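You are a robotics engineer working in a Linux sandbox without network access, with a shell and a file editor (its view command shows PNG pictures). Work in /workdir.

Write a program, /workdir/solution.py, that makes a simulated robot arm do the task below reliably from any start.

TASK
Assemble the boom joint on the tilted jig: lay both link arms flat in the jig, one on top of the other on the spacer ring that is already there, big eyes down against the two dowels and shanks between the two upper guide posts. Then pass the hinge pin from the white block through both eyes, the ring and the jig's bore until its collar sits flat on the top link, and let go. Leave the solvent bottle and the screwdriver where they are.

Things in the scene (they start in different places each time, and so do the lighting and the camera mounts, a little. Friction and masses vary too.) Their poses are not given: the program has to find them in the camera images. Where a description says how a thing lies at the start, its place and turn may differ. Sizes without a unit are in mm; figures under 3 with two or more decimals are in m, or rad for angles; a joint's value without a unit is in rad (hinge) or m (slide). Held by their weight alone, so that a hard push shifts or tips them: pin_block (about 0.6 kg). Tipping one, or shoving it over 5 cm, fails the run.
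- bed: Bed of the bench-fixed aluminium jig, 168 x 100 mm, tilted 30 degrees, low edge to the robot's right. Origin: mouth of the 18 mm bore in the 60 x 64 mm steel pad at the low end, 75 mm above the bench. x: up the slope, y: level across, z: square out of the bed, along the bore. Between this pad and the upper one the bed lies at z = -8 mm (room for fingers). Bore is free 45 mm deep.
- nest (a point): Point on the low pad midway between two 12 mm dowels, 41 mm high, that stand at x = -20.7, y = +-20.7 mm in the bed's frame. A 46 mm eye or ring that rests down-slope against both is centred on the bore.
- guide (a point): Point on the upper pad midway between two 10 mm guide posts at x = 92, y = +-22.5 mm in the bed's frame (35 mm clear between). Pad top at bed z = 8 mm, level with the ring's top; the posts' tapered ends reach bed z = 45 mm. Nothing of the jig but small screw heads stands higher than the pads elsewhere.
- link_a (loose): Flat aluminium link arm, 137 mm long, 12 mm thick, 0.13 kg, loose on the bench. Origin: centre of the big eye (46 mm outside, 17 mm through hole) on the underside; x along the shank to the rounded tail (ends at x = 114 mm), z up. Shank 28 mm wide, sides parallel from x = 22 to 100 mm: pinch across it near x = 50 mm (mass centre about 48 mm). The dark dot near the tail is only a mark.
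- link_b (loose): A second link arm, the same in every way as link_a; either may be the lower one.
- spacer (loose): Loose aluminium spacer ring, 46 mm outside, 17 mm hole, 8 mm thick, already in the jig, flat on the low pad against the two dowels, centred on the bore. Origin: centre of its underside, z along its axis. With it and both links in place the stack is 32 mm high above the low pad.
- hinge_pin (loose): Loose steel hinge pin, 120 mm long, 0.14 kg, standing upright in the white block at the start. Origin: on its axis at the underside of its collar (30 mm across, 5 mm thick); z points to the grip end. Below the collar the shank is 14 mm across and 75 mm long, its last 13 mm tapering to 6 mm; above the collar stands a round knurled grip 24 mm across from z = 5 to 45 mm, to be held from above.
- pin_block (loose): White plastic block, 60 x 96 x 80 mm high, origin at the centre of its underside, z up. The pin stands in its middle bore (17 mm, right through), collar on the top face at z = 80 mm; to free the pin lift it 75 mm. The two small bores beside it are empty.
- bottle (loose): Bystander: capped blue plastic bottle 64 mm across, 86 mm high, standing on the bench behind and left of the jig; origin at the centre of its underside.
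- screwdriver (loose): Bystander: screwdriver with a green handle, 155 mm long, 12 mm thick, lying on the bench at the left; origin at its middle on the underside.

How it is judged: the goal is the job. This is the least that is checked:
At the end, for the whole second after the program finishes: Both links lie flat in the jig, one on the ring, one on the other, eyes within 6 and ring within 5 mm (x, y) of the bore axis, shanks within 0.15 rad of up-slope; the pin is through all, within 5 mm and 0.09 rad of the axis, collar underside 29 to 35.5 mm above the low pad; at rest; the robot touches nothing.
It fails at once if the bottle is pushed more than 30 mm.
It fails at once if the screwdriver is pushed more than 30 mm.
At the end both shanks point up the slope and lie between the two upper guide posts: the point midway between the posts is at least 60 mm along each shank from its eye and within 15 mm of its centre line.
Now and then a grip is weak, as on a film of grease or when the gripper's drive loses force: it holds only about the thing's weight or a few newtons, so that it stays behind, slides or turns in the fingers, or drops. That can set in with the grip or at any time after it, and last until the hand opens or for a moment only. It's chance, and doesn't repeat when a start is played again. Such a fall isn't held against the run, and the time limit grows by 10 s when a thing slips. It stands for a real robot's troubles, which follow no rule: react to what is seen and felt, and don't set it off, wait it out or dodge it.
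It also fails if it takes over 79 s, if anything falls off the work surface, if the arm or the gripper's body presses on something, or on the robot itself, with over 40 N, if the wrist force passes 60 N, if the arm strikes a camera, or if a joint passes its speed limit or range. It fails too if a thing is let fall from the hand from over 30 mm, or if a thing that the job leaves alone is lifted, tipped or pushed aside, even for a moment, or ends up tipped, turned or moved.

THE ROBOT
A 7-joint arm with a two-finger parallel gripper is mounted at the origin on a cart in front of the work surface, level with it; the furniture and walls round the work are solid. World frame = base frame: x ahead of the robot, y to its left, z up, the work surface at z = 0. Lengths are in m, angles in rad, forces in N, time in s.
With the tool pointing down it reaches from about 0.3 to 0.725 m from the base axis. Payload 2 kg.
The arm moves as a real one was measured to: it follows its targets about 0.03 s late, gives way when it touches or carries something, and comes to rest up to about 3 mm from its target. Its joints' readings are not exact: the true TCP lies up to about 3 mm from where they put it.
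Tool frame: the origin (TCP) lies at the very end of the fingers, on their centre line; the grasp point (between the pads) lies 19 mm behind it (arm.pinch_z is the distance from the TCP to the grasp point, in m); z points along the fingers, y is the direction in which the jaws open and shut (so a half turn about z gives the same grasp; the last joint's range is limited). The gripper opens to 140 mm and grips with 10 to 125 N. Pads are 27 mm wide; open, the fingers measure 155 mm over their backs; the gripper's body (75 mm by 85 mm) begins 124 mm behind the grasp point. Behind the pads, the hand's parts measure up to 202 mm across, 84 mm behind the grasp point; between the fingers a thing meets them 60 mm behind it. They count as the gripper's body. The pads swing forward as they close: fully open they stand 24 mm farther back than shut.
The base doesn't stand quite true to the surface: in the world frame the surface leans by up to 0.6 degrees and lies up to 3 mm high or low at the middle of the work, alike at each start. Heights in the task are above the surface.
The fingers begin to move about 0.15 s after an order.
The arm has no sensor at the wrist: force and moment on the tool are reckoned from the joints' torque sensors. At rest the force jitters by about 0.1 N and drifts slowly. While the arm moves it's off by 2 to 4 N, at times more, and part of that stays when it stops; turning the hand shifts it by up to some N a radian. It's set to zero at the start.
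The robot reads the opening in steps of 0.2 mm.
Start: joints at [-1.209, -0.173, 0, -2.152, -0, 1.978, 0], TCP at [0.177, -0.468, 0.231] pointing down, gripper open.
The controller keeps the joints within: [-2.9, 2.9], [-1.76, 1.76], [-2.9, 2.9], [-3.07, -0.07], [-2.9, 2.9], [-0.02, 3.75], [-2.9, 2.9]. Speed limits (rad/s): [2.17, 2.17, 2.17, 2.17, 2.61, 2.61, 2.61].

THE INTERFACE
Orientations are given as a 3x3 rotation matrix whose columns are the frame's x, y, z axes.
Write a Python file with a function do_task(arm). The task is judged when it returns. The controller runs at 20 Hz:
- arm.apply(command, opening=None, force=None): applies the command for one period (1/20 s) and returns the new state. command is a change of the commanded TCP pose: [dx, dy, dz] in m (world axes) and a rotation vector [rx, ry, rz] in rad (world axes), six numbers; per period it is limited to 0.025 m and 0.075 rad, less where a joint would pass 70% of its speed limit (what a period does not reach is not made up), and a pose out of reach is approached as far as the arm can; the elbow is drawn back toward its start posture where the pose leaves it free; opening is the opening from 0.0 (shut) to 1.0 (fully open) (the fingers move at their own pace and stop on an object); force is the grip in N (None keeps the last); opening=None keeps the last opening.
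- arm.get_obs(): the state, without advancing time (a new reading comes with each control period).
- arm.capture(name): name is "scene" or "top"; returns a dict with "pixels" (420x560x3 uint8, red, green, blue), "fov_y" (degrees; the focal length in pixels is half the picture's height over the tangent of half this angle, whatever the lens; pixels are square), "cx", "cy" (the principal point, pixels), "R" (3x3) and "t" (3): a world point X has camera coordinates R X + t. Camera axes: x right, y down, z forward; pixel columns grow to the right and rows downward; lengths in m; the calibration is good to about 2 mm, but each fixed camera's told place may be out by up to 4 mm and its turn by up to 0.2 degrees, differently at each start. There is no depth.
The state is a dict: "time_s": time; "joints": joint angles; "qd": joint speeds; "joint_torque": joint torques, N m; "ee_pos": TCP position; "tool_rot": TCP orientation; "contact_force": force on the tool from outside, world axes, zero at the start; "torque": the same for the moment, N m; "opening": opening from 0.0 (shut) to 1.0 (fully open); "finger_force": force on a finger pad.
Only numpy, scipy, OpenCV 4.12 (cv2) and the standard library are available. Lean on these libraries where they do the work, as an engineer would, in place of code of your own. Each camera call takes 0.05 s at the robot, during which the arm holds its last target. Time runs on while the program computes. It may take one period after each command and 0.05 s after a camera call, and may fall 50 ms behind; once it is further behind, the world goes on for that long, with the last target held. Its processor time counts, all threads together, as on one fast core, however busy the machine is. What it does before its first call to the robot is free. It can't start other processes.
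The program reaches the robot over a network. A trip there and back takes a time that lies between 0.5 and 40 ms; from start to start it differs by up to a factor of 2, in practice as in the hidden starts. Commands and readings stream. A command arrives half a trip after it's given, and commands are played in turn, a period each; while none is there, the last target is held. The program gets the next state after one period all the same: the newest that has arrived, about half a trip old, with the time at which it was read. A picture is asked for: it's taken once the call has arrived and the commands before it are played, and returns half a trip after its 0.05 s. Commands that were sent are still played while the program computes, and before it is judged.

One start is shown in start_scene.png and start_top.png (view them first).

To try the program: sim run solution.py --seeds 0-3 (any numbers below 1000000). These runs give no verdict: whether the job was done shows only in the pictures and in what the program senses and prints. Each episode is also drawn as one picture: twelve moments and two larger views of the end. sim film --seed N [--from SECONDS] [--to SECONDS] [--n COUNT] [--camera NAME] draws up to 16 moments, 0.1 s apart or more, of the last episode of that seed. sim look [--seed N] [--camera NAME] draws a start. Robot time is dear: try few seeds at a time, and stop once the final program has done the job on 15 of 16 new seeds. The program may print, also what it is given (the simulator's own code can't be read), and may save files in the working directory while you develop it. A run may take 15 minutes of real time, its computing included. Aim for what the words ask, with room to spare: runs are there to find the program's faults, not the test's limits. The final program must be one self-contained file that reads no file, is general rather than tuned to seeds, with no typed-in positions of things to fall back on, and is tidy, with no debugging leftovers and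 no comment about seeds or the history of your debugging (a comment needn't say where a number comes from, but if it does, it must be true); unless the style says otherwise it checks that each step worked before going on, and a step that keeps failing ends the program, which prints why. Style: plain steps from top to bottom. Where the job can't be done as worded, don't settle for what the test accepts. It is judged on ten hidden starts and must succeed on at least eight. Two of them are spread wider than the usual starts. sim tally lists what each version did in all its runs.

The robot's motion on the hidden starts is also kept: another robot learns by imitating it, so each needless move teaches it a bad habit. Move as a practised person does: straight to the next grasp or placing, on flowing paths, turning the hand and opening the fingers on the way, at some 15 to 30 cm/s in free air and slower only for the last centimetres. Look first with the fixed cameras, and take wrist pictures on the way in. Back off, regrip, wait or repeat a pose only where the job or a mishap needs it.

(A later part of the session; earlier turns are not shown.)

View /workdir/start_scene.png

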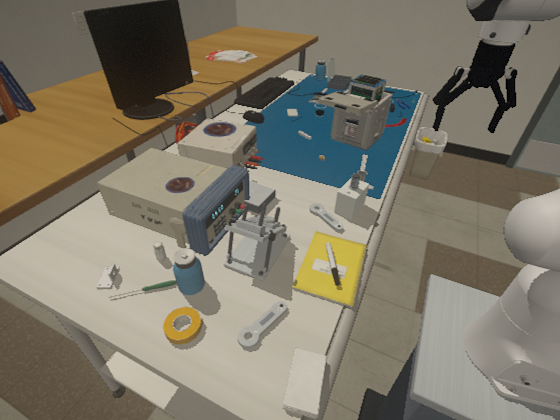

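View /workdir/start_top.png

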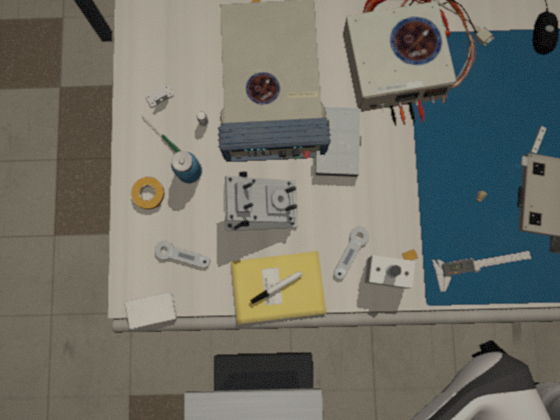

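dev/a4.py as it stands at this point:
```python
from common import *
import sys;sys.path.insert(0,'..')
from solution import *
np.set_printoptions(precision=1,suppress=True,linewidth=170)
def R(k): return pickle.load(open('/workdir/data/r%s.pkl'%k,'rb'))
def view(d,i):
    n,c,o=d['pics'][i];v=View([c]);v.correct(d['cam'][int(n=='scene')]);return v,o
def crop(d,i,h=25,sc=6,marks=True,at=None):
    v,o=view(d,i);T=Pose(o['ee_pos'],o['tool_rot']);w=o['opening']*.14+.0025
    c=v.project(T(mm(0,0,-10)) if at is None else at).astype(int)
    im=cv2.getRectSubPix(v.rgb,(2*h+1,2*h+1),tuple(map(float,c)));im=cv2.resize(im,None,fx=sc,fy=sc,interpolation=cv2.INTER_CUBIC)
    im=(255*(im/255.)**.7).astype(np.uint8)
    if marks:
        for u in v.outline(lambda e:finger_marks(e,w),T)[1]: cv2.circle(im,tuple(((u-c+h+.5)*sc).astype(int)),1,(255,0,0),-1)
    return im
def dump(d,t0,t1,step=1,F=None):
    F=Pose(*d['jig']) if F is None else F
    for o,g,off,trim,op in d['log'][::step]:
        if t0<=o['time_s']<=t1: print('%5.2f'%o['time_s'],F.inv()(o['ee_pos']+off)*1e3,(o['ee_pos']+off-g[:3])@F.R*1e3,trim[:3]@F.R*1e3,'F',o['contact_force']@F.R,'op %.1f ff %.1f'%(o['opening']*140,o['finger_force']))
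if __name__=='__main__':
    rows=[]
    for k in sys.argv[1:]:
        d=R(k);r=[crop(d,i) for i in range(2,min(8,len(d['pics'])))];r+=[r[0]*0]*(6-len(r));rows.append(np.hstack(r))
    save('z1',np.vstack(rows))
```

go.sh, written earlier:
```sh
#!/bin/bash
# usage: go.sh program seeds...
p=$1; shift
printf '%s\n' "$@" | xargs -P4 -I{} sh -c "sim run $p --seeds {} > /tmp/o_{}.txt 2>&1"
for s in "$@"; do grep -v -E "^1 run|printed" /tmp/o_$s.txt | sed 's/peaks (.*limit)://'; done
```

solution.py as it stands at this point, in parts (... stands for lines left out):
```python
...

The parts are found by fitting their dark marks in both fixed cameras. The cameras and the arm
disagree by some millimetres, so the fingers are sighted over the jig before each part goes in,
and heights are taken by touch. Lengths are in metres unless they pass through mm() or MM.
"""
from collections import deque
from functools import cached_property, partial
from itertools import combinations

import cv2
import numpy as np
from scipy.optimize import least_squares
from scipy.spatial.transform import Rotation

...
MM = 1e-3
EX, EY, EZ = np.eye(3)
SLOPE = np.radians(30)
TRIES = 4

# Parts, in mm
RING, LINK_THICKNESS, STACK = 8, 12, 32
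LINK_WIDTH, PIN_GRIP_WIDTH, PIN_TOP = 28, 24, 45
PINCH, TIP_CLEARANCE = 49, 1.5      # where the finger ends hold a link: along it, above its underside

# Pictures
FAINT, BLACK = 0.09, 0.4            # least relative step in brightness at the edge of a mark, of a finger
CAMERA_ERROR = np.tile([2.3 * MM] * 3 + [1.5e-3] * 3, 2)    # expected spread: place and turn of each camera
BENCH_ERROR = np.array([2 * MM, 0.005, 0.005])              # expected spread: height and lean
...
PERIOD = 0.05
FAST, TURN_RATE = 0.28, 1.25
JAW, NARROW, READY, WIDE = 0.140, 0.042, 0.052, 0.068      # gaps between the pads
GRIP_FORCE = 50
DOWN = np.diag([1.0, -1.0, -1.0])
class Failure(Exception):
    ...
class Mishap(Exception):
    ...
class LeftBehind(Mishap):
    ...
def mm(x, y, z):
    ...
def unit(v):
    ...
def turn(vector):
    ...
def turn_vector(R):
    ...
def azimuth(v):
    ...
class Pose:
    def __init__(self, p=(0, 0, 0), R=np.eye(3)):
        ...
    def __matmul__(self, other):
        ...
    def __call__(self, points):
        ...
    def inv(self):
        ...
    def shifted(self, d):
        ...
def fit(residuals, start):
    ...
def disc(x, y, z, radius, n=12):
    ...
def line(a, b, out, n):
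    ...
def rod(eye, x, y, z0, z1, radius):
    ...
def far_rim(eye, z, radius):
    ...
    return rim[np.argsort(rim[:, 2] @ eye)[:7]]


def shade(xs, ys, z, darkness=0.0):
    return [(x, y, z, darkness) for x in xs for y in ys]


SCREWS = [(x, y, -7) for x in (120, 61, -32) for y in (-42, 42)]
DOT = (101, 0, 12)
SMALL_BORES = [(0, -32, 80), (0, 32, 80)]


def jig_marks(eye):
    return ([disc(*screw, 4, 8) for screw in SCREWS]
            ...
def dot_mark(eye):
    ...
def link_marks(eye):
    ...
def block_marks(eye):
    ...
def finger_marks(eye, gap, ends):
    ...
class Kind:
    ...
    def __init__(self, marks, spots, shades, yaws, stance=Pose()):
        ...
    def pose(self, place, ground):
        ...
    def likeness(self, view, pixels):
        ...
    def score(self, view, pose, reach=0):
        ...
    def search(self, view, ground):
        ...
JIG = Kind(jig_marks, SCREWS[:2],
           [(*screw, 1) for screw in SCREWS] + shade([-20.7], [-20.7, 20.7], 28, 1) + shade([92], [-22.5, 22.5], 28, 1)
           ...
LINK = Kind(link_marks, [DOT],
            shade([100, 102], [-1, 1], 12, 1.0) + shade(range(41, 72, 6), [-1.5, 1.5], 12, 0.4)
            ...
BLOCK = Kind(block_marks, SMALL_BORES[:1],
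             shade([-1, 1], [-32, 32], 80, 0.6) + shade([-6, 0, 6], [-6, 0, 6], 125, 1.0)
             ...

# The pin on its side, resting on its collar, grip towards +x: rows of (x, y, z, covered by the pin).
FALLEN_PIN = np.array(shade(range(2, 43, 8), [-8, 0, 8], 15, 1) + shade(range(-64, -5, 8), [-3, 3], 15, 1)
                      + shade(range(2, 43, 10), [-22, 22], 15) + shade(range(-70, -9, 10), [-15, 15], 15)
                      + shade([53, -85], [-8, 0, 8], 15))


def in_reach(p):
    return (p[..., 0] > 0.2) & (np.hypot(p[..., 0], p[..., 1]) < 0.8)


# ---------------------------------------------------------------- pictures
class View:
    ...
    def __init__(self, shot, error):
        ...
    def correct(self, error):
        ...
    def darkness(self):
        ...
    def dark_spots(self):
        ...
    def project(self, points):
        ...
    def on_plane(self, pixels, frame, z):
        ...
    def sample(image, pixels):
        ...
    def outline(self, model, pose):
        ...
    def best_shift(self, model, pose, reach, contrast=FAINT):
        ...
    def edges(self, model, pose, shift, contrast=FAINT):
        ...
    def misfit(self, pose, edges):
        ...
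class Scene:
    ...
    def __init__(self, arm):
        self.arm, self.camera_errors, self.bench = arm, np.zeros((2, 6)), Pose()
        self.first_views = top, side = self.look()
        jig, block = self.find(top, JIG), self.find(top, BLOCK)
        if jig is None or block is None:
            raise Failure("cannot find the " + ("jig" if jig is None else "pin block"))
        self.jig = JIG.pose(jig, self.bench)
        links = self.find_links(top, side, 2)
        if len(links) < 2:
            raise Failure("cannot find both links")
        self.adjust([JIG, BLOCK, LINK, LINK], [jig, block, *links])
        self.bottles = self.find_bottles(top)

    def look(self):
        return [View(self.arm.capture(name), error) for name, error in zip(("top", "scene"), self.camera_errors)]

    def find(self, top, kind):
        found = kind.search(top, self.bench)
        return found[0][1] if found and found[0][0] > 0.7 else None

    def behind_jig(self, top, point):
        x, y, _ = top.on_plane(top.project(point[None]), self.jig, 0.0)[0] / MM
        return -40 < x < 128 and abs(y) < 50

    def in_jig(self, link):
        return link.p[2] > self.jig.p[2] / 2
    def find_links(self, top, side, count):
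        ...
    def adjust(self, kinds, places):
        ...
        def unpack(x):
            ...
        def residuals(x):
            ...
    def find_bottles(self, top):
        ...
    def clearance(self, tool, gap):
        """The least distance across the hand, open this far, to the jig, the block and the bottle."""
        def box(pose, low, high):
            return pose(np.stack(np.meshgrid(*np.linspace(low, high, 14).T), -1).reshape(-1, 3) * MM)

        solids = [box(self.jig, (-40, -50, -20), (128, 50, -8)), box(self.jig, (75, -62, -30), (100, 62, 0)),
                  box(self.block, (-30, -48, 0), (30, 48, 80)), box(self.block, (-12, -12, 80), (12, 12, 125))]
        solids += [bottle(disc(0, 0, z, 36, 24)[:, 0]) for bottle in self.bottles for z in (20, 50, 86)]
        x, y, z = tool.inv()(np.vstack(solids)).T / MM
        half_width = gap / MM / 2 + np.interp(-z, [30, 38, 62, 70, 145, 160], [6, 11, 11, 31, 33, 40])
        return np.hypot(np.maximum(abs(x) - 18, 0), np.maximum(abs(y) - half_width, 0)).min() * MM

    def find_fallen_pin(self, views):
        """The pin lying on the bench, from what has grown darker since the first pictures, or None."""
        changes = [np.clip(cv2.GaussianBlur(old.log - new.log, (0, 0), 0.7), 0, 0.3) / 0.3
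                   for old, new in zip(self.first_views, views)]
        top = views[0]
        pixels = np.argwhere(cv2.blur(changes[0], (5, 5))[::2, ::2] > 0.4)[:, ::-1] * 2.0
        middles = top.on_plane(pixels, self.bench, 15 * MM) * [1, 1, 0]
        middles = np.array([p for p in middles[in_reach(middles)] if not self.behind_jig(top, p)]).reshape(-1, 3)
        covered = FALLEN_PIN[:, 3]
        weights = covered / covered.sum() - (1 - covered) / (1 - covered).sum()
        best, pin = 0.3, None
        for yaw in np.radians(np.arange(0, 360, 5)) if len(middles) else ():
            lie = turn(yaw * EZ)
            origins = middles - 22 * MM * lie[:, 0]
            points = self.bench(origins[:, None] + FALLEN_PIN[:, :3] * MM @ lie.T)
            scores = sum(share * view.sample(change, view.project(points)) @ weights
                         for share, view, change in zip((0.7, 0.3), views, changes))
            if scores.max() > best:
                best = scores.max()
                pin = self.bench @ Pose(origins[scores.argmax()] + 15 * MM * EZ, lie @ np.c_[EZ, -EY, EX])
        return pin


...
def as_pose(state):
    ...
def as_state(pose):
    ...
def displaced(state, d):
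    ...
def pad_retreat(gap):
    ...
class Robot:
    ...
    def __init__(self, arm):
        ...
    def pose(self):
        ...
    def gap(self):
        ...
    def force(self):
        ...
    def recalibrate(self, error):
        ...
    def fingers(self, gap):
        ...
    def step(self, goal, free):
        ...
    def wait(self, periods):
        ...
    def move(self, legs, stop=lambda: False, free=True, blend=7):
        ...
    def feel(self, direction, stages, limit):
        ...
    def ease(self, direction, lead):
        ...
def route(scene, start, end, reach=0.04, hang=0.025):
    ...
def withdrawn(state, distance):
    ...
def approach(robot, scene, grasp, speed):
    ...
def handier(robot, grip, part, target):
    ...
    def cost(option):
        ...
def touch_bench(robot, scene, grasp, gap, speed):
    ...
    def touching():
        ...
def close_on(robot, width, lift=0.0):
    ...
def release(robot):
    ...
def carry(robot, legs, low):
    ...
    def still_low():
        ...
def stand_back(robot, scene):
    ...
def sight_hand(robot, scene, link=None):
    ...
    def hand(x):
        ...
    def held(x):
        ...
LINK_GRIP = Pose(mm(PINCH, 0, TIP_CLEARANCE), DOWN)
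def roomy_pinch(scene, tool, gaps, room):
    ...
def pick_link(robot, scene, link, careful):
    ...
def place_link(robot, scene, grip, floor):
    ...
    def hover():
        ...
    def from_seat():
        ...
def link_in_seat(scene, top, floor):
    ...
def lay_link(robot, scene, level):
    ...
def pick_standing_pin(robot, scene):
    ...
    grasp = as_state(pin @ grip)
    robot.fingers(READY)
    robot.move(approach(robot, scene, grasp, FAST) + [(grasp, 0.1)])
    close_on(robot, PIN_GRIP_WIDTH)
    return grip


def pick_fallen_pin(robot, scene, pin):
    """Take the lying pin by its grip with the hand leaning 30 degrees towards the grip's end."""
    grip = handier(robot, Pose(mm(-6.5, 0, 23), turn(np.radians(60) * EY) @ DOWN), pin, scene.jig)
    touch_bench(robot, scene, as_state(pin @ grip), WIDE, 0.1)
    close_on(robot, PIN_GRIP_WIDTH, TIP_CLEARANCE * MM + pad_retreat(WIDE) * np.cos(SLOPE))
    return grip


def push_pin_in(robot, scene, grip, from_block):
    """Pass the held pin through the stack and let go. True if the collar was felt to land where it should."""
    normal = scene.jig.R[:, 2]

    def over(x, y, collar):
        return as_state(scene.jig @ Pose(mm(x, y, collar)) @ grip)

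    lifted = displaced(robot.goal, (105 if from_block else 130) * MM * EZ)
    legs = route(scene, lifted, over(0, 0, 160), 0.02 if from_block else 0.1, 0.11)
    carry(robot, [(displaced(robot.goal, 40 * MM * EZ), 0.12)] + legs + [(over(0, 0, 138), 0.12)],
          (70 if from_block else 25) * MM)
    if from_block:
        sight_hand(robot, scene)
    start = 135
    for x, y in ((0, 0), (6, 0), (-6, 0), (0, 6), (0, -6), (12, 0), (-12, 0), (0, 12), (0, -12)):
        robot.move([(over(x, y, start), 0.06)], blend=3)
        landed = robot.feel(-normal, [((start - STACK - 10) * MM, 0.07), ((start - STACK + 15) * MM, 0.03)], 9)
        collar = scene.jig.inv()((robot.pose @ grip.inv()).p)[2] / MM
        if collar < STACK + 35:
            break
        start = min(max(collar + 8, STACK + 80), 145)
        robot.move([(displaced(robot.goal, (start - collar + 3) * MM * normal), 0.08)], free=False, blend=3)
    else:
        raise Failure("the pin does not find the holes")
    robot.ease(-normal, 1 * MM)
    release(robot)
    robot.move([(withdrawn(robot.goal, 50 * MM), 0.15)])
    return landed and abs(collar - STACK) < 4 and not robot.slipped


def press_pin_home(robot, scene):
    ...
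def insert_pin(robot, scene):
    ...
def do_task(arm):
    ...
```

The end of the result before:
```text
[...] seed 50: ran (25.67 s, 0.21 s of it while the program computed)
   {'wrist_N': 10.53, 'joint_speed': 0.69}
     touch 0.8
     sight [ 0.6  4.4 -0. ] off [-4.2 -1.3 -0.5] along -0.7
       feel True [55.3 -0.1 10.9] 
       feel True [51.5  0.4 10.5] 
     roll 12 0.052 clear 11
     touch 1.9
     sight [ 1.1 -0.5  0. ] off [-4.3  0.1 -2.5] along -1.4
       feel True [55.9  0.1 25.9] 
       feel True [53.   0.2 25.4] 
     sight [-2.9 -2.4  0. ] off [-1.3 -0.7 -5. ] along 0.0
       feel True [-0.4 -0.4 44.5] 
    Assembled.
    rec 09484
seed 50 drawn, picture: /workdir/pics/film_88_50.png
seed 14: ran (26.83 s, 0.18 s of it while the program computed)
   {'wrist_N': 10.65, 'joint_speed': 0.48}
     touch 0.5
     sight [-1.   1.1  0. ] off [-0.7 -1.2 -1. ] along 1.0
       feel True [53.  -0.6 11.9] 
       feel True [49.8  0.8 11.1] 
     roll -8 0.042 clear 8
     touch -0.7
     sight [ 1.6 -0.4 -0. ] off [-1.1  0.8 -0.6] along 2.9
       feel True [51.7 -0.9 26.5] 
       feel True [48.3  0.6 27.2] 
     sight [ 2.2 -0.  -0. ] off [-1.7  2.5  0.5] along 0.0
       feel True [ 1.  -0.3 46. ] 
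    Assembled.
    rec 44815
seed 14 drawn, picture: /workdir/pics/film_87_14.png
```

```bash
cd /workdir; cat > dev/drop.py <<'E'

# dev only: let go of the part at a chosen moment of a chosen carry
_Rec=Rec
class Rec(_Rec):
    def __init__(s,arm):
        super().__init__(arm);s.n=0;s.t=None;s.plan=None;s.off=0
    def apply(s,c,opening=None,force=None):
        if s.plan is None:
            k='%05d'%(abs(s.pics[0][1]['t'][0])*1e9%100000);s.plan=PLAN[KEYS[k]];print('plan',s.plan)
        if opening==0: s.n+=1;s.t=0
        if s.t is not None: s.t+=1
        o=s.a.get_obs();jig=_made[0].jig
        dist=np.linalg.norm(o['ee_pos']-jig(mm(*((54,0,10+12*(s.plan[0]-1)) if s.plan[0]<3 else (0,0,46)))))
        if s.n==s.plan[0] and s.t>14 and dist<s.plan[1] and not s.off:
            s.off=s.t;opening=o['opening']+.06;print('DROP at %.1f'%o['time_s'],o['ee_pos']*1e3)
        elif s.off>0 and opening is not None: s.off=-1
        elif s.off>0 and s.t==s.off+s.plan[2]: opening=1e-6;s.off=-1
        return super().apply(c,opening,force)
E
cat > dev/mk.sh <<'E'
#!/bin/bash
cd /workdir; cat solution.py dev/rec.py dev/drop.py > dev/rund.py
python3 - >> dev/rund.py <<P
import re
print('KEYS=',{m[2]:int(m[1]) for l in open('data/index.txt') if (m:=re.match(r'seed (\d+):.*printed:\s+(\d+)',l))})
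print('PLAN=',$1)
P
E
chmod +x dev/mk.sh; dev/mk.sh "{0:(1,.2,8),1:(1,.09,8),2:(1,.06,8),3:(2,.04,8),4:(3,.2,8),5:(3,.24,8),6:(3,.13,8),7:(3,.095,8)}"; dev/go.sh dev/rund.py 0 1 2 3 4 5 6 7 | grep -v -E "WEAK|sight"
```

```text
seed 0: ran (34.33 s, 0.26 s of it while the program computed)
   {'wrist_N': 12.44, 'joint_speed': 0.62}
    plan (1, 0.2, 8)
     touch 2.1
    DROP at 4.3 [ 556.4 -147.2  157.9]
    Link 1: it slipped out of the fingers.
     touch -1.2
       feel True [53.4 -0.6  8.9] 
       feel True [50.9  0.1  9.6] 
     touch -0.3
       feel True [56.4 -0.9 24.7] slipped
       feel True [53.6  0.4 25.5] slipped
       feel True [-0.1 -0.6 44. ] 
    Assembled.
    rec 12664
seed 0 drawn, picture: /workdir/pics/film_92_0.png
seed 1: ran (29.05 s, 0.19 s of it while the program computed)
   {'wrist_N': 10.54, 'joint_speed': 0.62}
    plan (1, 0.09, 8)
     touch 3.5
    Link 1: the grip gave way.
     touch 0.2
       feel True [50.1 -0.3  9.1] 
       feel True [47.6 -0.1  9.6] 
     touch -2.2
       feel True [53.9 -0.2 22.6] 
       feel True [50.8  0.5 22.3] 
       feel True [-0.1 -0.1 44.7] 
    Assembled.
    rec 86189
seed 1 drawn, picture: /workdir/pics/film_93_1.png
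seed 2: ran (31.41 s, 0.22 s of it while the program computed)
   {'wrist_N': 13.24, 'joint_speed': 0.41}
    plan (1, 0.06, 8)
     touch 3.1
       feel False [-216.2  218.2   38.4] slipped
    Link 1: the grip gave way.
     touch 0.0
    Link 1: the grip gave way.
     touch 0.0
       feel True [52.1 -0.5 10.5] 
       feel True [48.8  0.1 10.1] 
     touch 0.6
       feel False [-310.4  115.9   92.9] slipped
    Link 2: the grip gave way.
     touch -0.1
       feel True [52.8 -0.5 21.4] 
       feel True [51.5 -0.2 21.8] 
       feel True [-0.3  0.1 45. ] 
    Assembled.
    rec 83870
seed 2 drawn, picture: /workdir/pics/film_94_2.png
seed 3: ran (25.78 s, 0.28 s of it while the program computed)
   {'wrist_N': 12.36, 'joint_speed': 0.41}
    plan (2, 0.04, 8)
     touch 0.8
       feel True [53.8 -0.8  8.7] 
       feel True [51.6  0.4  9.5] 
     touch 0.1
    DROP at 12.8 [606.5  25.5 159.4]
    Link 2: it slipped out of the fingers.
       feel True [ 0.2 -0.7 46.1] 
    Assembled.
    rec 78005
seed 3 drawn, picture: /workdir/pics/film_91_3.png
seed 4: ran (40.44 s, 0.91 s of it while the program computed)
   {'wrist_N': 48.07, 'joint_speed': 0.83}
    plan (3, 0.2, 8)
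     touch 0.9
       feel True [55.7 -0.6 11.7] 
       feel True [52.5 -0.2 10.9] 
     touch -0.3
       feel True [54.7 -0.4 21.5] 
       feel True [48.7 -0.5 21.9] 
    DROP at 20.6 [533.5  85.  272.2]
    Pin: it slipped out of the fingers.
     touch 18.7
    Pin: the fingers missed it.
    Pin: the hand bumped into something.
     touch -4.7
    Pin: the fingers missed it.
    Stopped: the hand bumped into something.
    rec 04114
seed 4 drawn, picture: /workdir/pics/film_95_4.png
seed 5: ran (45.62 s, 0.57 s of it while the program computed)
   {'wrist_N': 37.63, 'joint_speed': 0.61}
    plan (3, 0.24, 8)
     touch 1.3
       feel True [53.2 -0.4  9.3] 
       feel True [49.8  0.4  9.7] 
     touch 0.6
       feel True [57.3 -0.2 21.6] 
       feel True [53.3  0.3 21.9] 
    DROP at 22.0 [ 459.3 -237.9  232.4]
    Pin: it slipped out of the fingers.
    Pin: the hand bumped into something.
    Pin: the hand bumped into something.
    Pin: the hand bumped into something.
    Stopped: the pin is not in after 4 tries.
    rec 65071
seed 5 drawn, picture: /workdir/pics/film_96_5.png
seed 6: ran (45.22 s, 0.49 s of it while the program computed)
   {'wrist_N': 21.11, 'joint_speed': 0.48}
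    plan (3, 0.13, 8)
     touch 1.2
       feel True [58.  -0.8  9. ] 
       feel True [55.8  0.1  9.8] 
     touch 0.7
       feel True [52.2 -0.4 20.5] 
       feel True [50.1  0.4 21.3] 
    DROP at 20.5 [564.7 -42.7 239.2]
    Pin: it slipped out of the fingers.
    Pin: the hand bumped into something.
    Pin: the hand bumped into something.
    Pin: the hand bumped into something.
    Stopped: the pin is not in after 4 tries.
    rec 87097
seed 6 drawn, picture: /workdir/pics/film_97_6.png
seed 7: ran (43.52 s, 0.78 s of it while the program computed)
   {'wrist_N': 26.79, 'joint_speed': 0.89}
    plan (3, 0.095, 8)
     touch 2.6
       feel True [53.5 -0.5  9.6] 
       feel True [51.3 -0.7  9.9] 
     touch -0.7
       feel True [55.1 -0.1 20.8] 
       feel True [52.3  0.4 21.2] 
    DROP at 21.5 [615.5 -89.6 193.4]
    Pin: it slipped out of the fingers.
    Pin: the hand bumped into something.
     touch -3.7
    Pin: the fingers missed it.
    Pin: the hand bumped into something.
    Stopped: the pin is not in after 4 tries.
    rec 44619
seed 7 drawn, picture: /workdir/pics/film_98_7.png
```

```bash
cd /workdir/dev; cat > a6.py <<'E'
from a4 import *
ims=[]
for k in sys.argv[1:]:
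    d=R(k);sc=Scene.__new__(Scene);sc.jig=Pose(*d['jig']);sc.bench=Pose(*d['bench']);sc.first_views=[view(d,0)[0],view(d,1)[0]]
    I=[i for i in range(2,len(d['pics']),2) if d['pics'][i][2]['ee_pos'][1]<-.45]
    i=I[0];vs=[view(d,i)[0],view(d,i+1)[0]];pin=sc.find_fallen_pin(vs);row=[]
    for v,v0 in zip(vs,sc.first_views):
        c=v.project(np.array([.55,-.08,.03])).astype(int);h=100;s=3
        im=cv2.resize(cv2.getRectSubPix(v.rgb,(2*h+1,161),tuple(map(float,c))),None,fx=s,fy=s,interpolation=cv2.INTER_CUBIC)
        if pin:
            for z,col in ((45,(255,0,0)),(0,(0,255,0)),(-75,(0,0,255))): cv2.circle(im,tuple(((v.project(pin(mm(0,0,z)))-c+[h,80]+.5)*s).astype(int)),3,col,-1)
        row.append(im)
        if v is vs[0]: row.append(cv2.cvtColor(cv2.resize(cv2.getRectSubPix(np.clip((v0.log-v.log)*400+128,0,255).astype(np.uint8),(2*h+1,161),tuple(map(float,c))),None,fx=s,fy=s),cv2.COLOR_GRAY2RGB))
    ims.append(np.hstack(row));print(k,pin and (pin.p*1e3,pin.R[:,2]),[d['pics'][j][2]['time_s'] for j in I])
save('z1',np.vstack(ims))
E
python3 a6.py 04114 65071 87097 44619; python3 -c "
from a4 import *
d=R('65071');dump(d,25,31,3,Pose());print([ (o['time_s'],o['joints'],g[3:]) for o,g,*_ in d['log'] if 25<o['time_s']<31][::12])"
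```

View /workdir/pics/z1.png

```text
25.05 [ 173.3 -467.2  229. ] [-3.6 -0.3 -1.4] [-1.   1.2 -0.9] F [ 0.6 -0.9  0.5] op 52.0 ff 0.0
25.43 [ 177.2 -466.1  229.4] [-1.  -1.4 -0.8] [ 0.3  1.1 -0. ] F [ 0.  -0.9 -0.7] op 52.0 ff 0.0
25.57 [ 186.2 -455.8  229.5] [ -5.5 -12.9   1.2] [0.2 1.1 0.1] F [ 0.  -3.4  1. ] op 67.3 ff 0.0
25.73 [ 209.8 -418.7  227.9] [ -3.8 -10.9   2.8] [-0.2  1.4  0. ] F [ 1.1 -1.   0.1] op 68.1 ff 0.0
25.88 [ 230.5 -380.2  224.7] [-5.2 -7.9  2.7] [-0.4  1.5 -0.3] F [ 1.2 -0.6 -0. ] op 68.1 ff 0.0
26.02 [ 251.4 -347.4  219.9] [ -6.5 -10.6   1.1] [-0.4  1.4 -0.5] F [ 0.9 -1.2  1. ] op 68.1 ff 0.0
26.18 [ 274.3 -310.9  217.1] [-5.8 -9.7  1.5] [-0.4  1.4 -0.6] F [ 1.2 -0.9  1.3] op 68.1 ff 0.0
26.32 [ 295.6 -275.4  213.9] [-6.6 -9.7  1.4] [-0.4  1.4 -0.7] F [ 1.  -1.2 -0.9] op 68.1 ff 0.0
26.48 [ 318.  -239.9  210.3] [-6.4 -9.8  0.9] [-0.4  1.4 -0.7] F [-0.9  0.2  0.1] op 68.1 ff 0.0
26.62 [ 340.1 -204.2  207.2] [-6.5 -9.6  1. ] [-0.3  1.3 -0.7] F [-0.3  0.7 -1.8] op 68.1 ff 0.0
26.77 [ 362.  -168.6  204. ] [-6.8 -9.6  0.9] [-0.3  1.3 -0.8] F [-0.9  1.  -0.8] op 68.1 ff 0.0
26.93 [ 383.  -132.6  200.7] [-8.  -9.1  0.8] [-0.1  1.2 -0.8] F [-0.3  1.  -1.4] op 68.1 ff 0.0
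27.07 [405.6 -96.7 197.2] [-7.5 -8.7  0.5] [ 0.2  1.  -0.7] F [1.6 0.5 0.4] op 68.1 ff 0.0
27.23 [428.1 -61.4 193.9] [-7.2 -8.9  0.3] [ 0.4  0.9 -0.7] F [-2.1  0.  -0.2] op 68.1 ff 0.0
27.38 [450.3 -24.8 190.4] [-7.2 -7.9 -0. ] [ 0.6  0.8 -0.6] F [ 0.   0.1 -1.6] op 68.1 ff 0.0
27.52 [471.1   8.6 186.8] [-5.  -4.4  1.4] [ 0.8  0.6 -0.4] F [-0.4  4.  -1.5] op 68.1 ff 0.0
27.68 [481.6  24.2 177.9] [0.2 2.7 4.7] [ 1.   0.2 -0.6] F [ 0.3  2.3 -0.8] op 68.1 ff 0.0
27.82 [481.3  19.9 162.7] [-0.2 -1.8  4.4] [ 1.  -0.2 -0.6] F [-0.6 -0.4 -1.9] op 68.1 ff 0.0
27.98 [480.7  21.3 147.4] [-0.8 -0.3  4.2] [ 1.   0.2 -0.6] F [ 1.1  2.  -1.3] op 68.1 ff 0.0
28.12 [480.8  21.6 133.1] [-0.6 -0.1  4.8] [ 1.2  0.2 -0.6] F [-0.3  0.6 -3. ] op 68.1 ff 0.0
28.27 [481.2  21.  117.7] [-0.2 -0.7  4.4] [ 1.3  0.3 -0.6] F [ 0.6  2.  -1.6] op 68.1 ff 0.2
28.43 [480.3  18.7 104.8] [-1.2 -2.9  6.5] [ 1.5  0.6 -0.6] F [-10.    1.5  17.4] op 68.1 ff 10.4
28.57 [480.3  18.6 104.9] [ 1.7 -0.9 -2.8] [ 1.6  1.  -0.7] F [-8.5  2.5  8.3] op 67.9 ff 8.2
28.73 [480.   19.2 108.6] [ 2.1 -1.6 -2.4] [ 1.2  1.1 -0.4] F [-1.   0.4 -0.7] op 67.9 ff 0.4
28.88 [478.6  27.1 117.7] [  5.   -6.3 -15.4] [ 0.8  1.  -0.3] F [-0.7  0.2 -4.8] op 67.9 ff 0.0
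29.02 [473.4  46.  157. ] [  6.5  -2.  -10.8] [ 0.3  0.8 -0.3] F [-0.1  3.4 -1.3] op 67.9 ff 0.0
29.18 [460.   46.4 189.3] [ 5.4 14.3  1.7] [-0.2  0.3 -0.7] F [0.7 4.7 1.3] op 67.9 ff 0.0
29.32 [442.5   3.6 190.9] [ 7.7  7.  -0.8] [-0.2  0.  -1.5] F [ 1.   0.  -2.2] op 67.9 ff 0.0
29.48 [421.2 -32.8 191.9] [ 6.7  7.2 -2.9] [-0.7  0.4 -1.2] F [ 0.7  0.4 -0.5] op 67.9 ff 0.0
29.62 [399.2 -67.2 197.7] [ 5.1  9.4 -0.1] [-0.8  0.5 -1. ] F [-0.8  1.1 -1.2] op 67.9 ff 0.0
29.77 [ 378.6 -103.6  198.6] [ 4.9  9.6 -2.3] [-0.8  0.5 -1. ] F [ 0.5  1.3 -1.8] op 67.9 ff 0.0
29.93 [ 359.2 -138.7  202. ] [ 5.8 11.  -2. ] [-0.8  0.5 -0.8] F [ 1.  -0.1 -0.5] op 67.9 ff 0.0
30.07 [ 338.2 -175.6  205.2] [ 5.3 10.7 -1.8] [-0.7  0.4 -0.6] F [ 1.   2.1 -0.1] op 67.9 ff 0.0
30.23 [ 317.6 -212.   207.6] [ 5.1 11.  -2.5] [-0.6  0.4 -0.4] F [-0.4  1.9  0.1] op 67.9 ff 0.0
30.38 [ 296.6 -248.   212. ] [ 4.4 11.5 -1.1] [-0.4  0.3 -0.3] F [ 1.1 -0.1  0.3] op 67.9 ff 0.0
30.52 [ 276.7 -284.9  214.5] [ 4.9 11.3 -1.7] [-0.2  0.2 -0.2] F [1.8 0.9 0.9] op 67.9 ff 0.0
30.68 [ 255.8 -322.8  217.5] [ 4.4 10.  -1.7] [-0.   0.1 -0.1] F [ 0.1  2.  -2.2] op 67.9 ff 0.0
30.82 [ 235.4 -359.   220.7] [ 4.3 10.3 -1.5] [0.1 0.1 0.1] F [ 1.8 -0.7 -0.8] op 67.9 ff 0.0
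30.98 [ 215.1 -395.7  223.6] [ 4.4 10.3 -1.7] [ 0.3 -0.   0.2] F [ 1.3 -0.3 -0.4] op 67.9 ff 0.0
[(25.05, array([-1. , -0.2, -0.2, -2.2, -0. ,  2. ,  0. ]), array([ 0. ,  0. , -1.2])), (25.875, array([-1. , -0.4, -0.1, -2.4, -0. ,  2.1,  0.2]), array([-0.1, -0. , -1.2])), (26.475, array([-0.8, -0.7,  0.2, -2.7,  0. ,  2.2,  0.6]), array([-0.2, -0.1, -1.2])), (27.075, array([-0.6, -0.7,  0.6, -2.7,  0. ,  2.3,  1.1]), array([-0.4, -0.1, -1.2])), (27.675, array([-0.7, -0.4,  1. , -2.4, -0.2,  2.2,  1.7]), array([-0.5, -0.2, -1.2])), (28.275, array([-0.7, -0.2,  1.1, -2.5, -0.5,  2.3,  1.9]), array([-0.5, -0.2, -1.2])), (28.875, array([-0.6, -0.2,  0.9, -2.5, -0.6,  2.3,  2. ]), array([-0.5, -0.2, -1.2])), (29.475, array([-0.3, -0.5,  0.5, -2.6, -0.3,  2.2,  1.5]), array([-0.4, -0.1, -1.2])), (30.075, array([-0.3, -0.8,  0. , -2.8, -0.3,  2.2,  1.1]), array([-0.3, -0.1, -1.2])), (30.675, array([-0.5, -0.6, -0.3, -2.6, -0.3,  2.1,  0.6]), array([-0.1, -0. , -1.2]))]
Traceback (most recent call last):
  File "/workdir/dev/a6.py", line 4, in <module>
    d=R(k);sc=Scene.__new__(Scene);sc.jig=Pose(*d['jig']);sc.bench=Pose(*d['bench']);sc.first_views=[view(d,0)[0],view(d,1)[0]]
                                                                                                     ~~~~^^^^^
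  File "/workdir/dev/a4.py", line 7, in view
    n,c,o=d['pics'][i];v=View([c]);v.correct(d['cam'][int(n=='scene')]);return v,o
                         ~~~~^^^^^
TypeError: View.__init__() missing 1 required positional argument: 'error'
```

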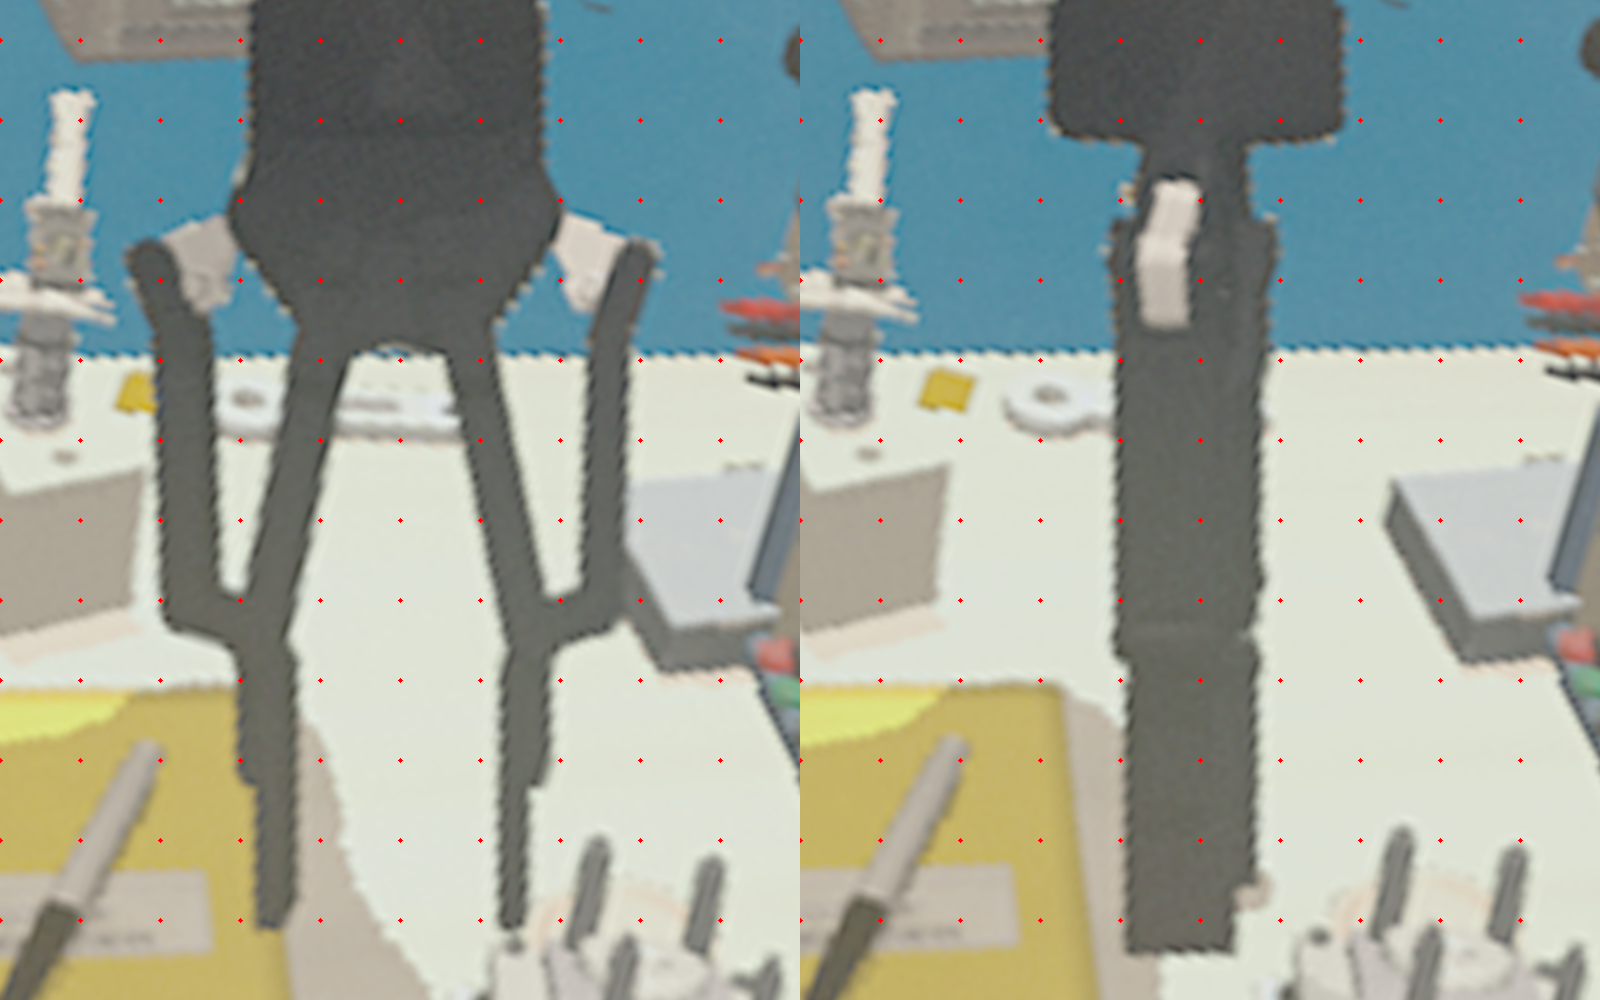

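```bash
cd /workdir/dev; sed -i "s/v=View(\[c\]);v.correct(d\['cam'\]\[int(n=='scene')\])/v=View(c,d['cam'][int(n=='scene')])/" a4.py; python3 a6.py 04114 65071 87097 44619
```

View /workdir/pics/z1.png

```text
04114 (array([ 639.3, -309.7,   16.2]), array([ 0.3, -0.9,  0. ])) [23.8417, 29.5333, 35.0]
65071 (array([501.3, -33.1,  14.8]), array([-0.3,  0.9, -0. ])) [25.1667, 31.4917, 37.8083, 44.1333]
87097 (array([582.6, -74.4,  15.4]), array([-0.1,  1. , -0. ])) [23.7917, 30.4417, 37.0833, 43.7417]
44619 (array([603.3, -42.8,  14.5]), array([ 0.6, -0.8,  0. ])) [24.8833, 35.6833]
```

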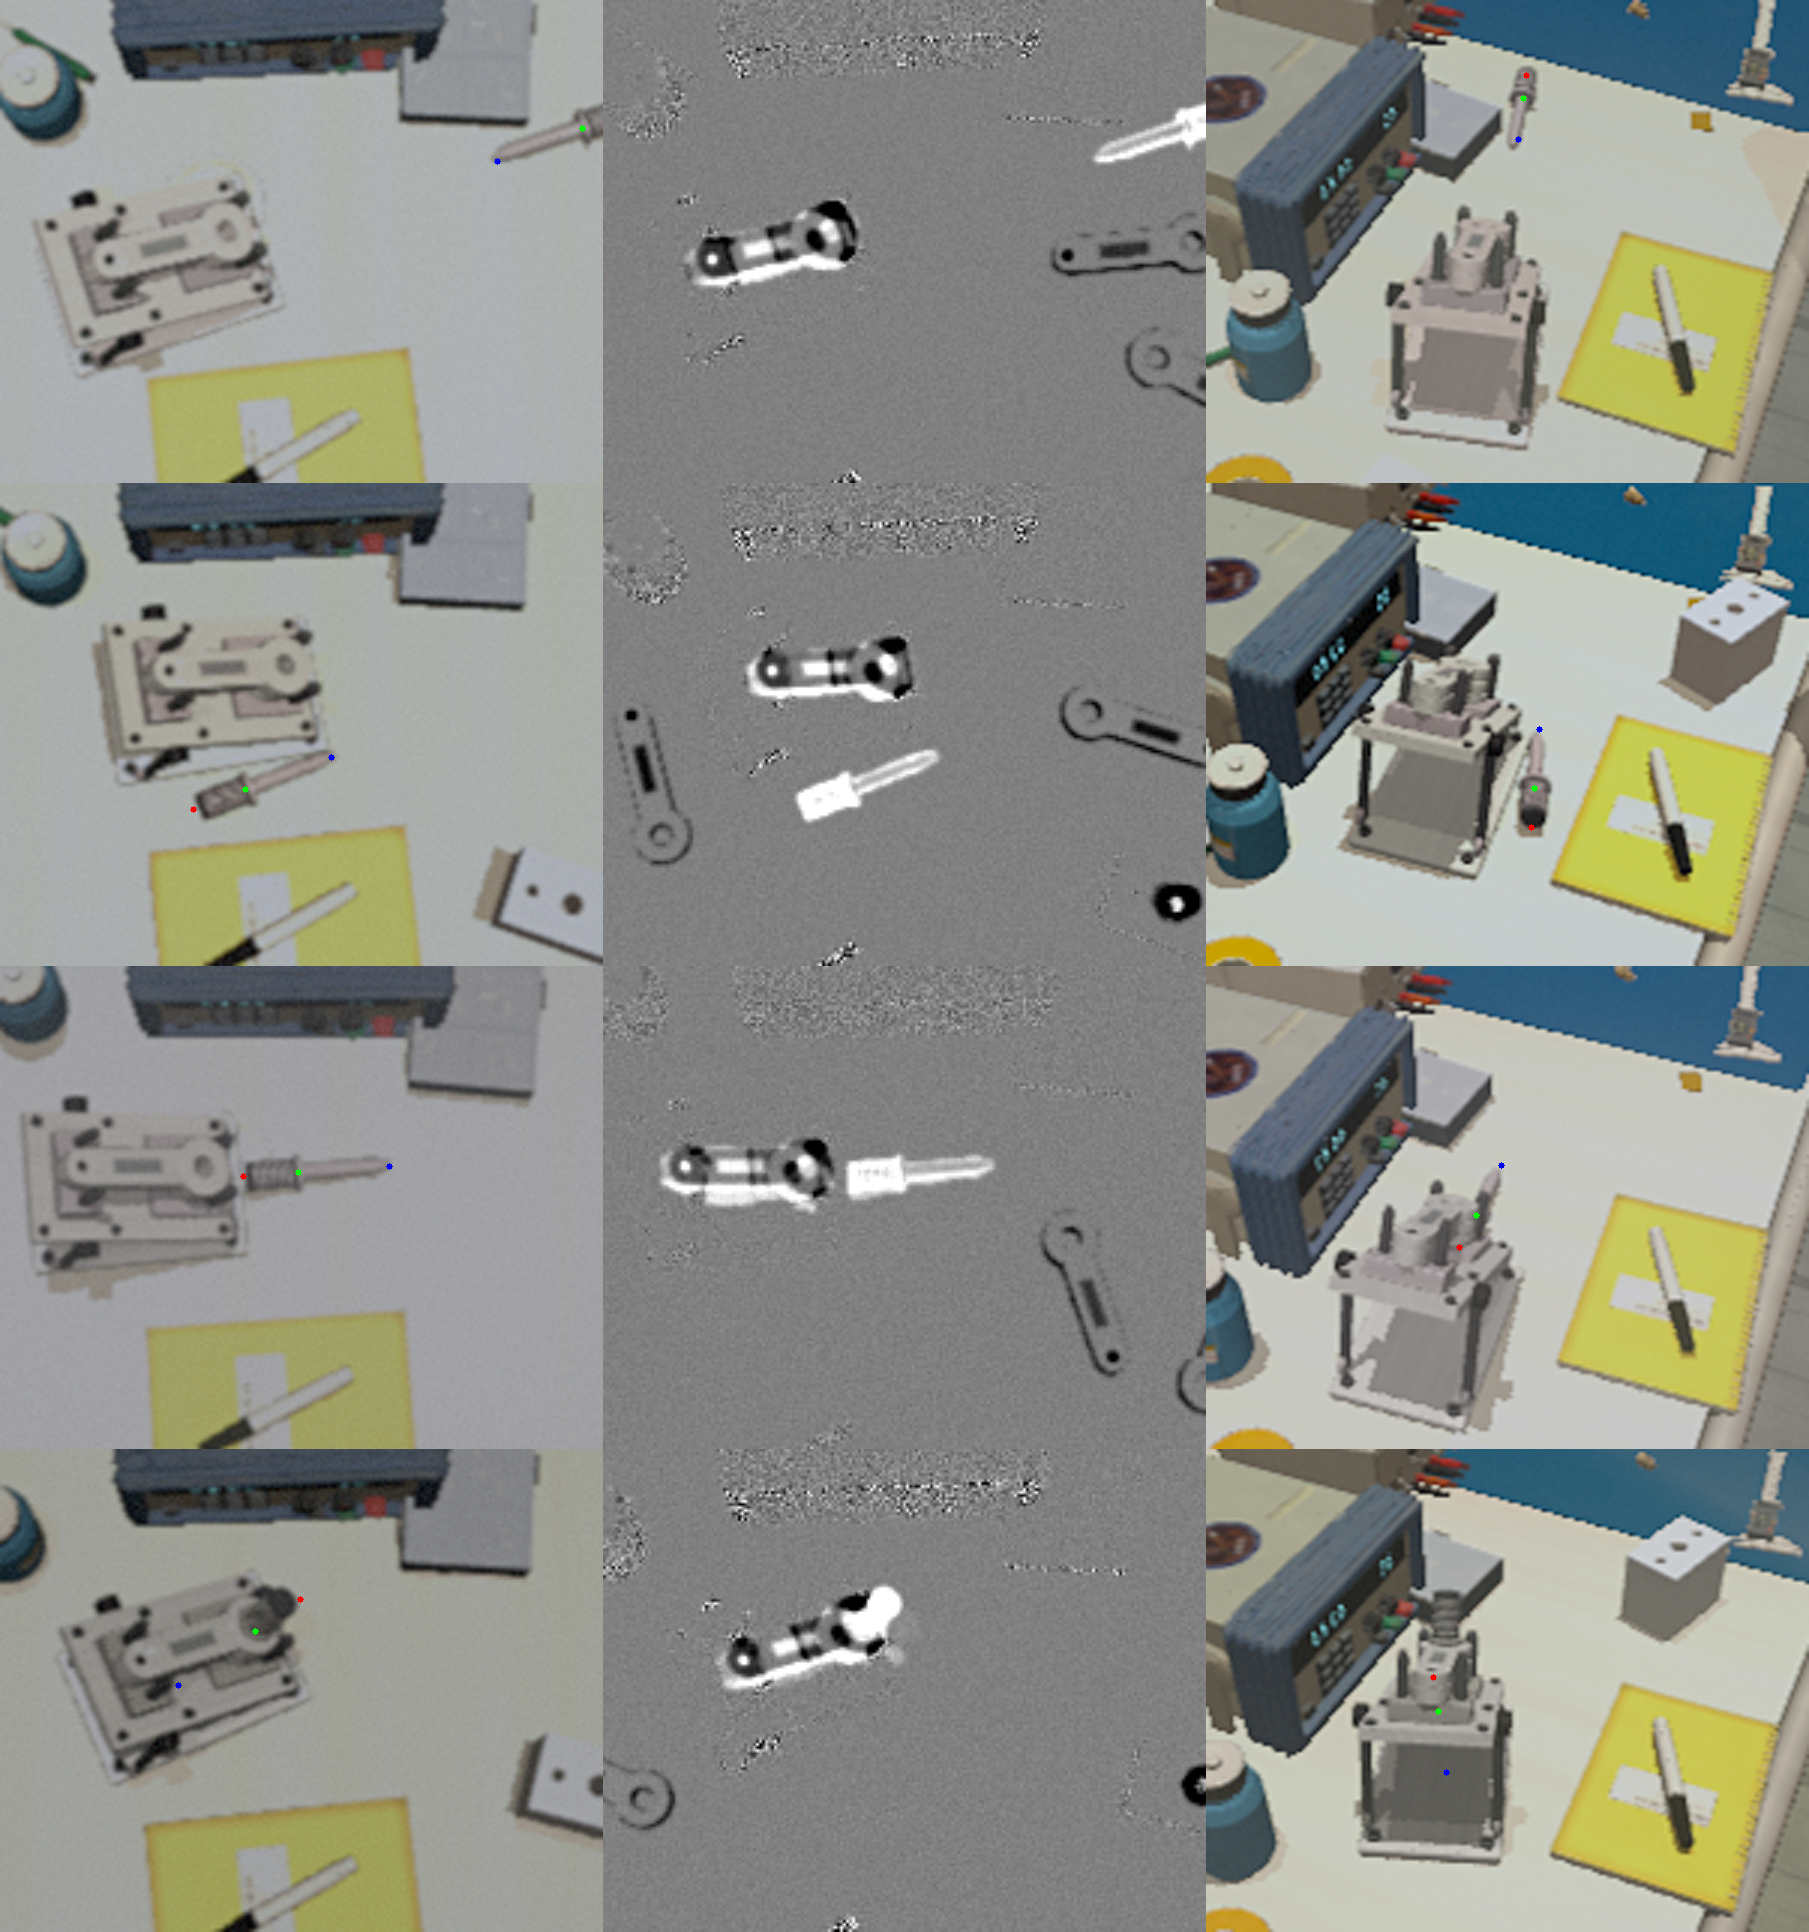

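```bash
cd /workdir; python3 - <<'E'
s=open('solution.py').read()
def rep(a,b):
    global s
    assert s.count(a)==1,a
    s=s.replace(a,b)
rep("from itertools import combinations","from itertools import combinations, product")
rep("""        top = views[0]
        pixels =""","""        top = views[0]
        bed = top.project(self.jig(np.array(BED_CORNERS) * MM))
        cv2.fillConvexPoly(changes[0], np.round(bed).astype(np.int32), 0)
        pixels =""")
rep("""        middles = np.array([p for p in middles[in_reach(middles)] if not self.behind_jig(top, p)]).reshape(-1, 3)
""","""        middles = middles[in_reach(middles)]
""")
rep("best, pin = 0.3, None","best, pin = 0.4, None")
rep("""        x, y, _ = top.on_plane(top.project(point[None]), self.jig, 0.0)[0] / MM
        return -40 < x < 128 and abs(y) < 50
""","""        return cv2.pointPolygonTest(self.bed_outline(top), top.project(point), False) > 0
""")
rep("    def behind_jig(","""    def bed_outline(self, top):
        return np.round(top.project(self.jig(np.array(BED_CORNERS) * MM))).astype(np.int32)

    def behind_jig(""")
rep("""        bed = top.project(self.jig(np.array(BED_CORNERS) * MM))
        cv2.fillConvexPoly(changes[0], np.round(bed).astype(np.int32), 0)
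""","""        cv2.fillConvexPoly(changes[0], self.bed_outline(top), 0)
""")
rep("SCREWS = [","BED_CORNERS = [(-40, -50, 0), (128, -50, 0), (128, 50, 0), (-40, 50, 0)]\nSCREWS = [")
rep("""        self.bottles = self""","""        self.free_spots = [link(mm(PINCH, 0, 0)) for link in self.links]        # once the links are in the jig
        self.bottles = self""")
rep("""                  box(self.block, (-30""","""                  box(self.jig, (-27, -27, 0), (115, 27, 41)), box(self.jig @ JIG.stance.inv(), (-40, -56, 0), (118, 56, 10)),
                  box(self.block, (-30""")
rep("- 2.6, 0)","- 2.3, 0)")
a=s.index("def pick_fallen_pin");b=s.index("def push_pin_in")
s=s[:a]+'''def lying_grasp(scene, pin, alongs, leans):
    """The first grasp of a lying pin that has room and reach, as (tool pose touching the bench, gap), or None.

    It is `along` the pin's axis, leans towards the grip's end, and may be rolled about the axis."""
    for roll, along, lean, gap in product((0, 10, -10, 20, -20), alongs, leans, (WIDE, NARROW)):
        R = turn(np.radians(roll) * EZ) @ turn(np.radians(90 - lean) * EY) @ DOWN
        lowest_corner = abs(R[0, 0]) * 13.5 * MM + abs(R[0, 1]) * (gap / 2 + 5 * MM)
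        depth = (15 * MM - lowest_corner) / -R[0, 2] + pad_retreat(gap)
        tool = pin @ Pose(along * MM * EZ + depth * R[:, 2], R)
        if np.linalg.norm(tool(-0.35 * EZ)[:2]) < 0.72 and scene.clearance(tool, gap) > 4 * MM:
            return tool, gap
    return None


def pick_lying(robot, scene, pin, tool, gap, width, target):
    grip = handier(robot, pin.inv() @ tool, pin, target)
    touch_bench(robot, scene, as_state(pin @ grip), gap, 0.1)
    lift = pad_retreat(gap) + 1 * MM
    close_on(robot, width, lift)
    return grip.shifted(lift * EX)


def pick_fallen_pin(robot, scene, pin):
    """Take the lying pin by its grip with a leaning hand. If there is no room for that, move it to where there is."""
    usable = partial(lying_grasp, scene, alongs=[27], leans=[30, 15])
    if not usable(pin):
        spots = [lying_pin(spot, -azimuth(spot * [-1, 1, 0]) * -1) for spot in scene.free_spots]
        spot = min(filter(usable, spots), key=lambda pose: np.linalg.norm(pose.p - pin.p), default=None)
        by_shank = lying_grasp(scene, pin, [-20, -40], [0, -20])
        if not (spot and by_shank):
            raise Failure("the pin lies where the hand cannot get at it")
        grip = pick_lying(robot, scene, pin, *by_shank, PIN_SHANK_WIDTH, spot)
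        above = displaced(as_state(spot @ grip), 12 * MM * EZ)
        robot.move(route(scene, withdrawn(robot.goal, 70 * MM), displaced(above, 60 * MM * EZ), 0.09) + [(above, 0.15)])
        robot.feel(-EZ, [(20 * MM, 0.025)], 4)
        release(robot)
        pin = spot
    return pick_lying(robot, scene, pin, *usable(pin), PIN_GRIP_WIDTH, scene.jig)


'''.replace("-azimuth(spot * [-1, 1, 0]) * -1","azimuth(-spot)")+s[b:]
rep("LINK_WIDTH, PIN_GRIP_WIDTH, PIN_TOP = 28, 24, 45","LINK_WIDTH, PIN_GRIP_WIDTH, PIN_SHANK_WIDTH, PIN_TOP = 28, 24, 14, 45")
rep("""                best = scores.max()
                pin = self.bench @ Pose(origins[scores.argmax()] + 15 * MM * EZ, lie @ np.c_[EZ, -EY, EX])
""","""                best, pin = scores.max(), lying_pin(self.bench(origins[scores.argmax()]), yaw)
""")
rep("def in_reach(",'''def lying_pin(point, yaw):
    """The pose of a pin whose collar rests on this point, with its grip towards `yaw` and its x axis up."""
    return Pose(point + 15 * MM * EZ, turn(yaw * EZ) @ np.c_[EZ, -EY, EX])


def in_reach(''')
open('solution.py','w').write(s)
E
cd dev; python3 a6.py 04114 65071 87097 44619; python3 -c "
from a4 import *
import glob
print(sorted(round(max(abs(o['joints'][6]) for o,*_ in pickle.load(open(f,'rb'))['log']),2) for f in glob.glob('../data/r*.pkl')))"; cd ..; dev/mk.sh "{4:(3,.2,8),5:(3,.24,8),6:(3,.13,8),7:(3,.095,8)}"; dev/go.sh dev/rund.py 4 5 6 7 | grep -v -E "WEAK|sight"
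```

```text
04114 (array([ 639.2, -309.8,   16.2]), array([ 0.3, -0.9,  0. ])) [23.8417, 29.5333, 35.0]
65071 (array([501.2, -33.1,  14.8]), array([-0.3,  0.9,  0. ])) [25.1667, 31.4917, 37.8083, 44.1333]
87097 (array([582.6, -74.5,  15.4]), array([-0.1,  1. ,  0. ])) [23.7917, 30.4417, 37.0833, 43.7417]
44619 None [24.8833, 35.6833]
[np.float64(0.96), np.float64(1.66), np.float64(2.0), np.float64(2.03), np.float64(2.09), np.float64(2.1), np.float64(2.17), np.float64(2.2), np.float64(2.21), np.float64(2.22), np.float64(2.23), np.float64(2.23), np.float64(2.29), np.float64(2.29), np.float64(2.3), np.float64(2.34), np.float64(2.35), np.float64(2.37)]
seed 4: ran (46.15 s, 0.5 s of it while the program computed)
   {'wrist_N': 19.33, 'joint_speed': 0.55}
    plan (3, 0.2, 8)
     touch 0.9
       feel True [55.7 -0.6 11.7] 
       feel True [52.5 -0.2 10.9] 
     touch -0.3
       feel True [54.7 -0.5 21.7] 
       feel True [52.7 -0.5 22. ] 
    DROP at 20.5 [533.5  85.  272.3]
    Pin: it slipped out of the fingers.
     touch 32.2
    Pin: the fingers missed it.
     touch 32.2
    Pin: the fingers missed it.
     touch 32.2
    Pin: the fingers missed it.
    Stopped: the pin is not in after 4 tries.
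    rec 04114
seed 4 drawn, picture: /workdir/pics/film_100_4.png
seed 5: ran (26.72 s, 0.36 s of it while the program computed)
   {'wrist_N': 8.27, 'joint_speed': 0.61}
    plan (3, 0.24, 8)
     touch 1.3
       feel True [53.  -0.4  9.3] 
       feel True [49.6  0.4  9.7] 
     touch 0.5
       feel True [57.2 -0.2 21.7] 
       feel True [53.   0.2 21.9] 
    DROP at 22.0 [ 459.3 -237.6  232.5]
    Pin: it slipped out of the fingers.
    Stopped: the pin lies where the hand cannot get at it.
    rec 65071
seed 5 drawn, picture: /workdir/pics/film_99_5.png
seed 6: ran (45.75 s, 0.25 s of it while the program computed)
   {'wrist_N': 15.91, 'joint_speed': 0.88}
    plan (3, 0.13, 8)
     touch 1.2
       feel True [58.  -0.8  9. ] 
       feel True [55.9  0.2  9.7] 
     touch 0.7
       feel True [52.6 -0.3 20.5] 
       feel True [50.1  0.4 21.2] 
    DROP at 20.4 [564.8 -42.7 239.2]
    Pin: it slipped out of the fingers.
     touch -0.7
       feel True [-247.7   95.2   56.8] 
     touch -2.0
       feel True [ -7.4  -0.2 129.2] 
       feel True [-2.5  1.5 57.4] 
       feel True [ 0.1 -0.2 76.7] 
    Assembled.
    rec 87097
seed 6 drawn, picture: /workdir/pics/film_102_6.png
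seed 7: ran (37.36 s, 0.35 s of it while the program computed)
   {'wrist_N': 12.74, 'joint_speed': 0.65}
    plan (3, 0.095, 8)
     touch 2.6
       feel True [54.  -0.5  9.6] 
       feel True [51.6 -0.6  9.9] 
     touch -0.6
       feel False [ 156.3    6.3 -174.1] slipped
    Link 2: the grip gave way.
     touch 0.1
    DROP at 16.0 [574.4   0.7 191.2]
    Link 2: it slipped out of the fingers.
       feel True [52.  -0.3 23.2] 
       feel True [51.2 -0.5 22.7] 
       feel True [ 0.1  0.3 44.1] 
    Assembled.
    rec 44619
seed 7 drawn, picture: /workdir/pics/film_101_7.png
```

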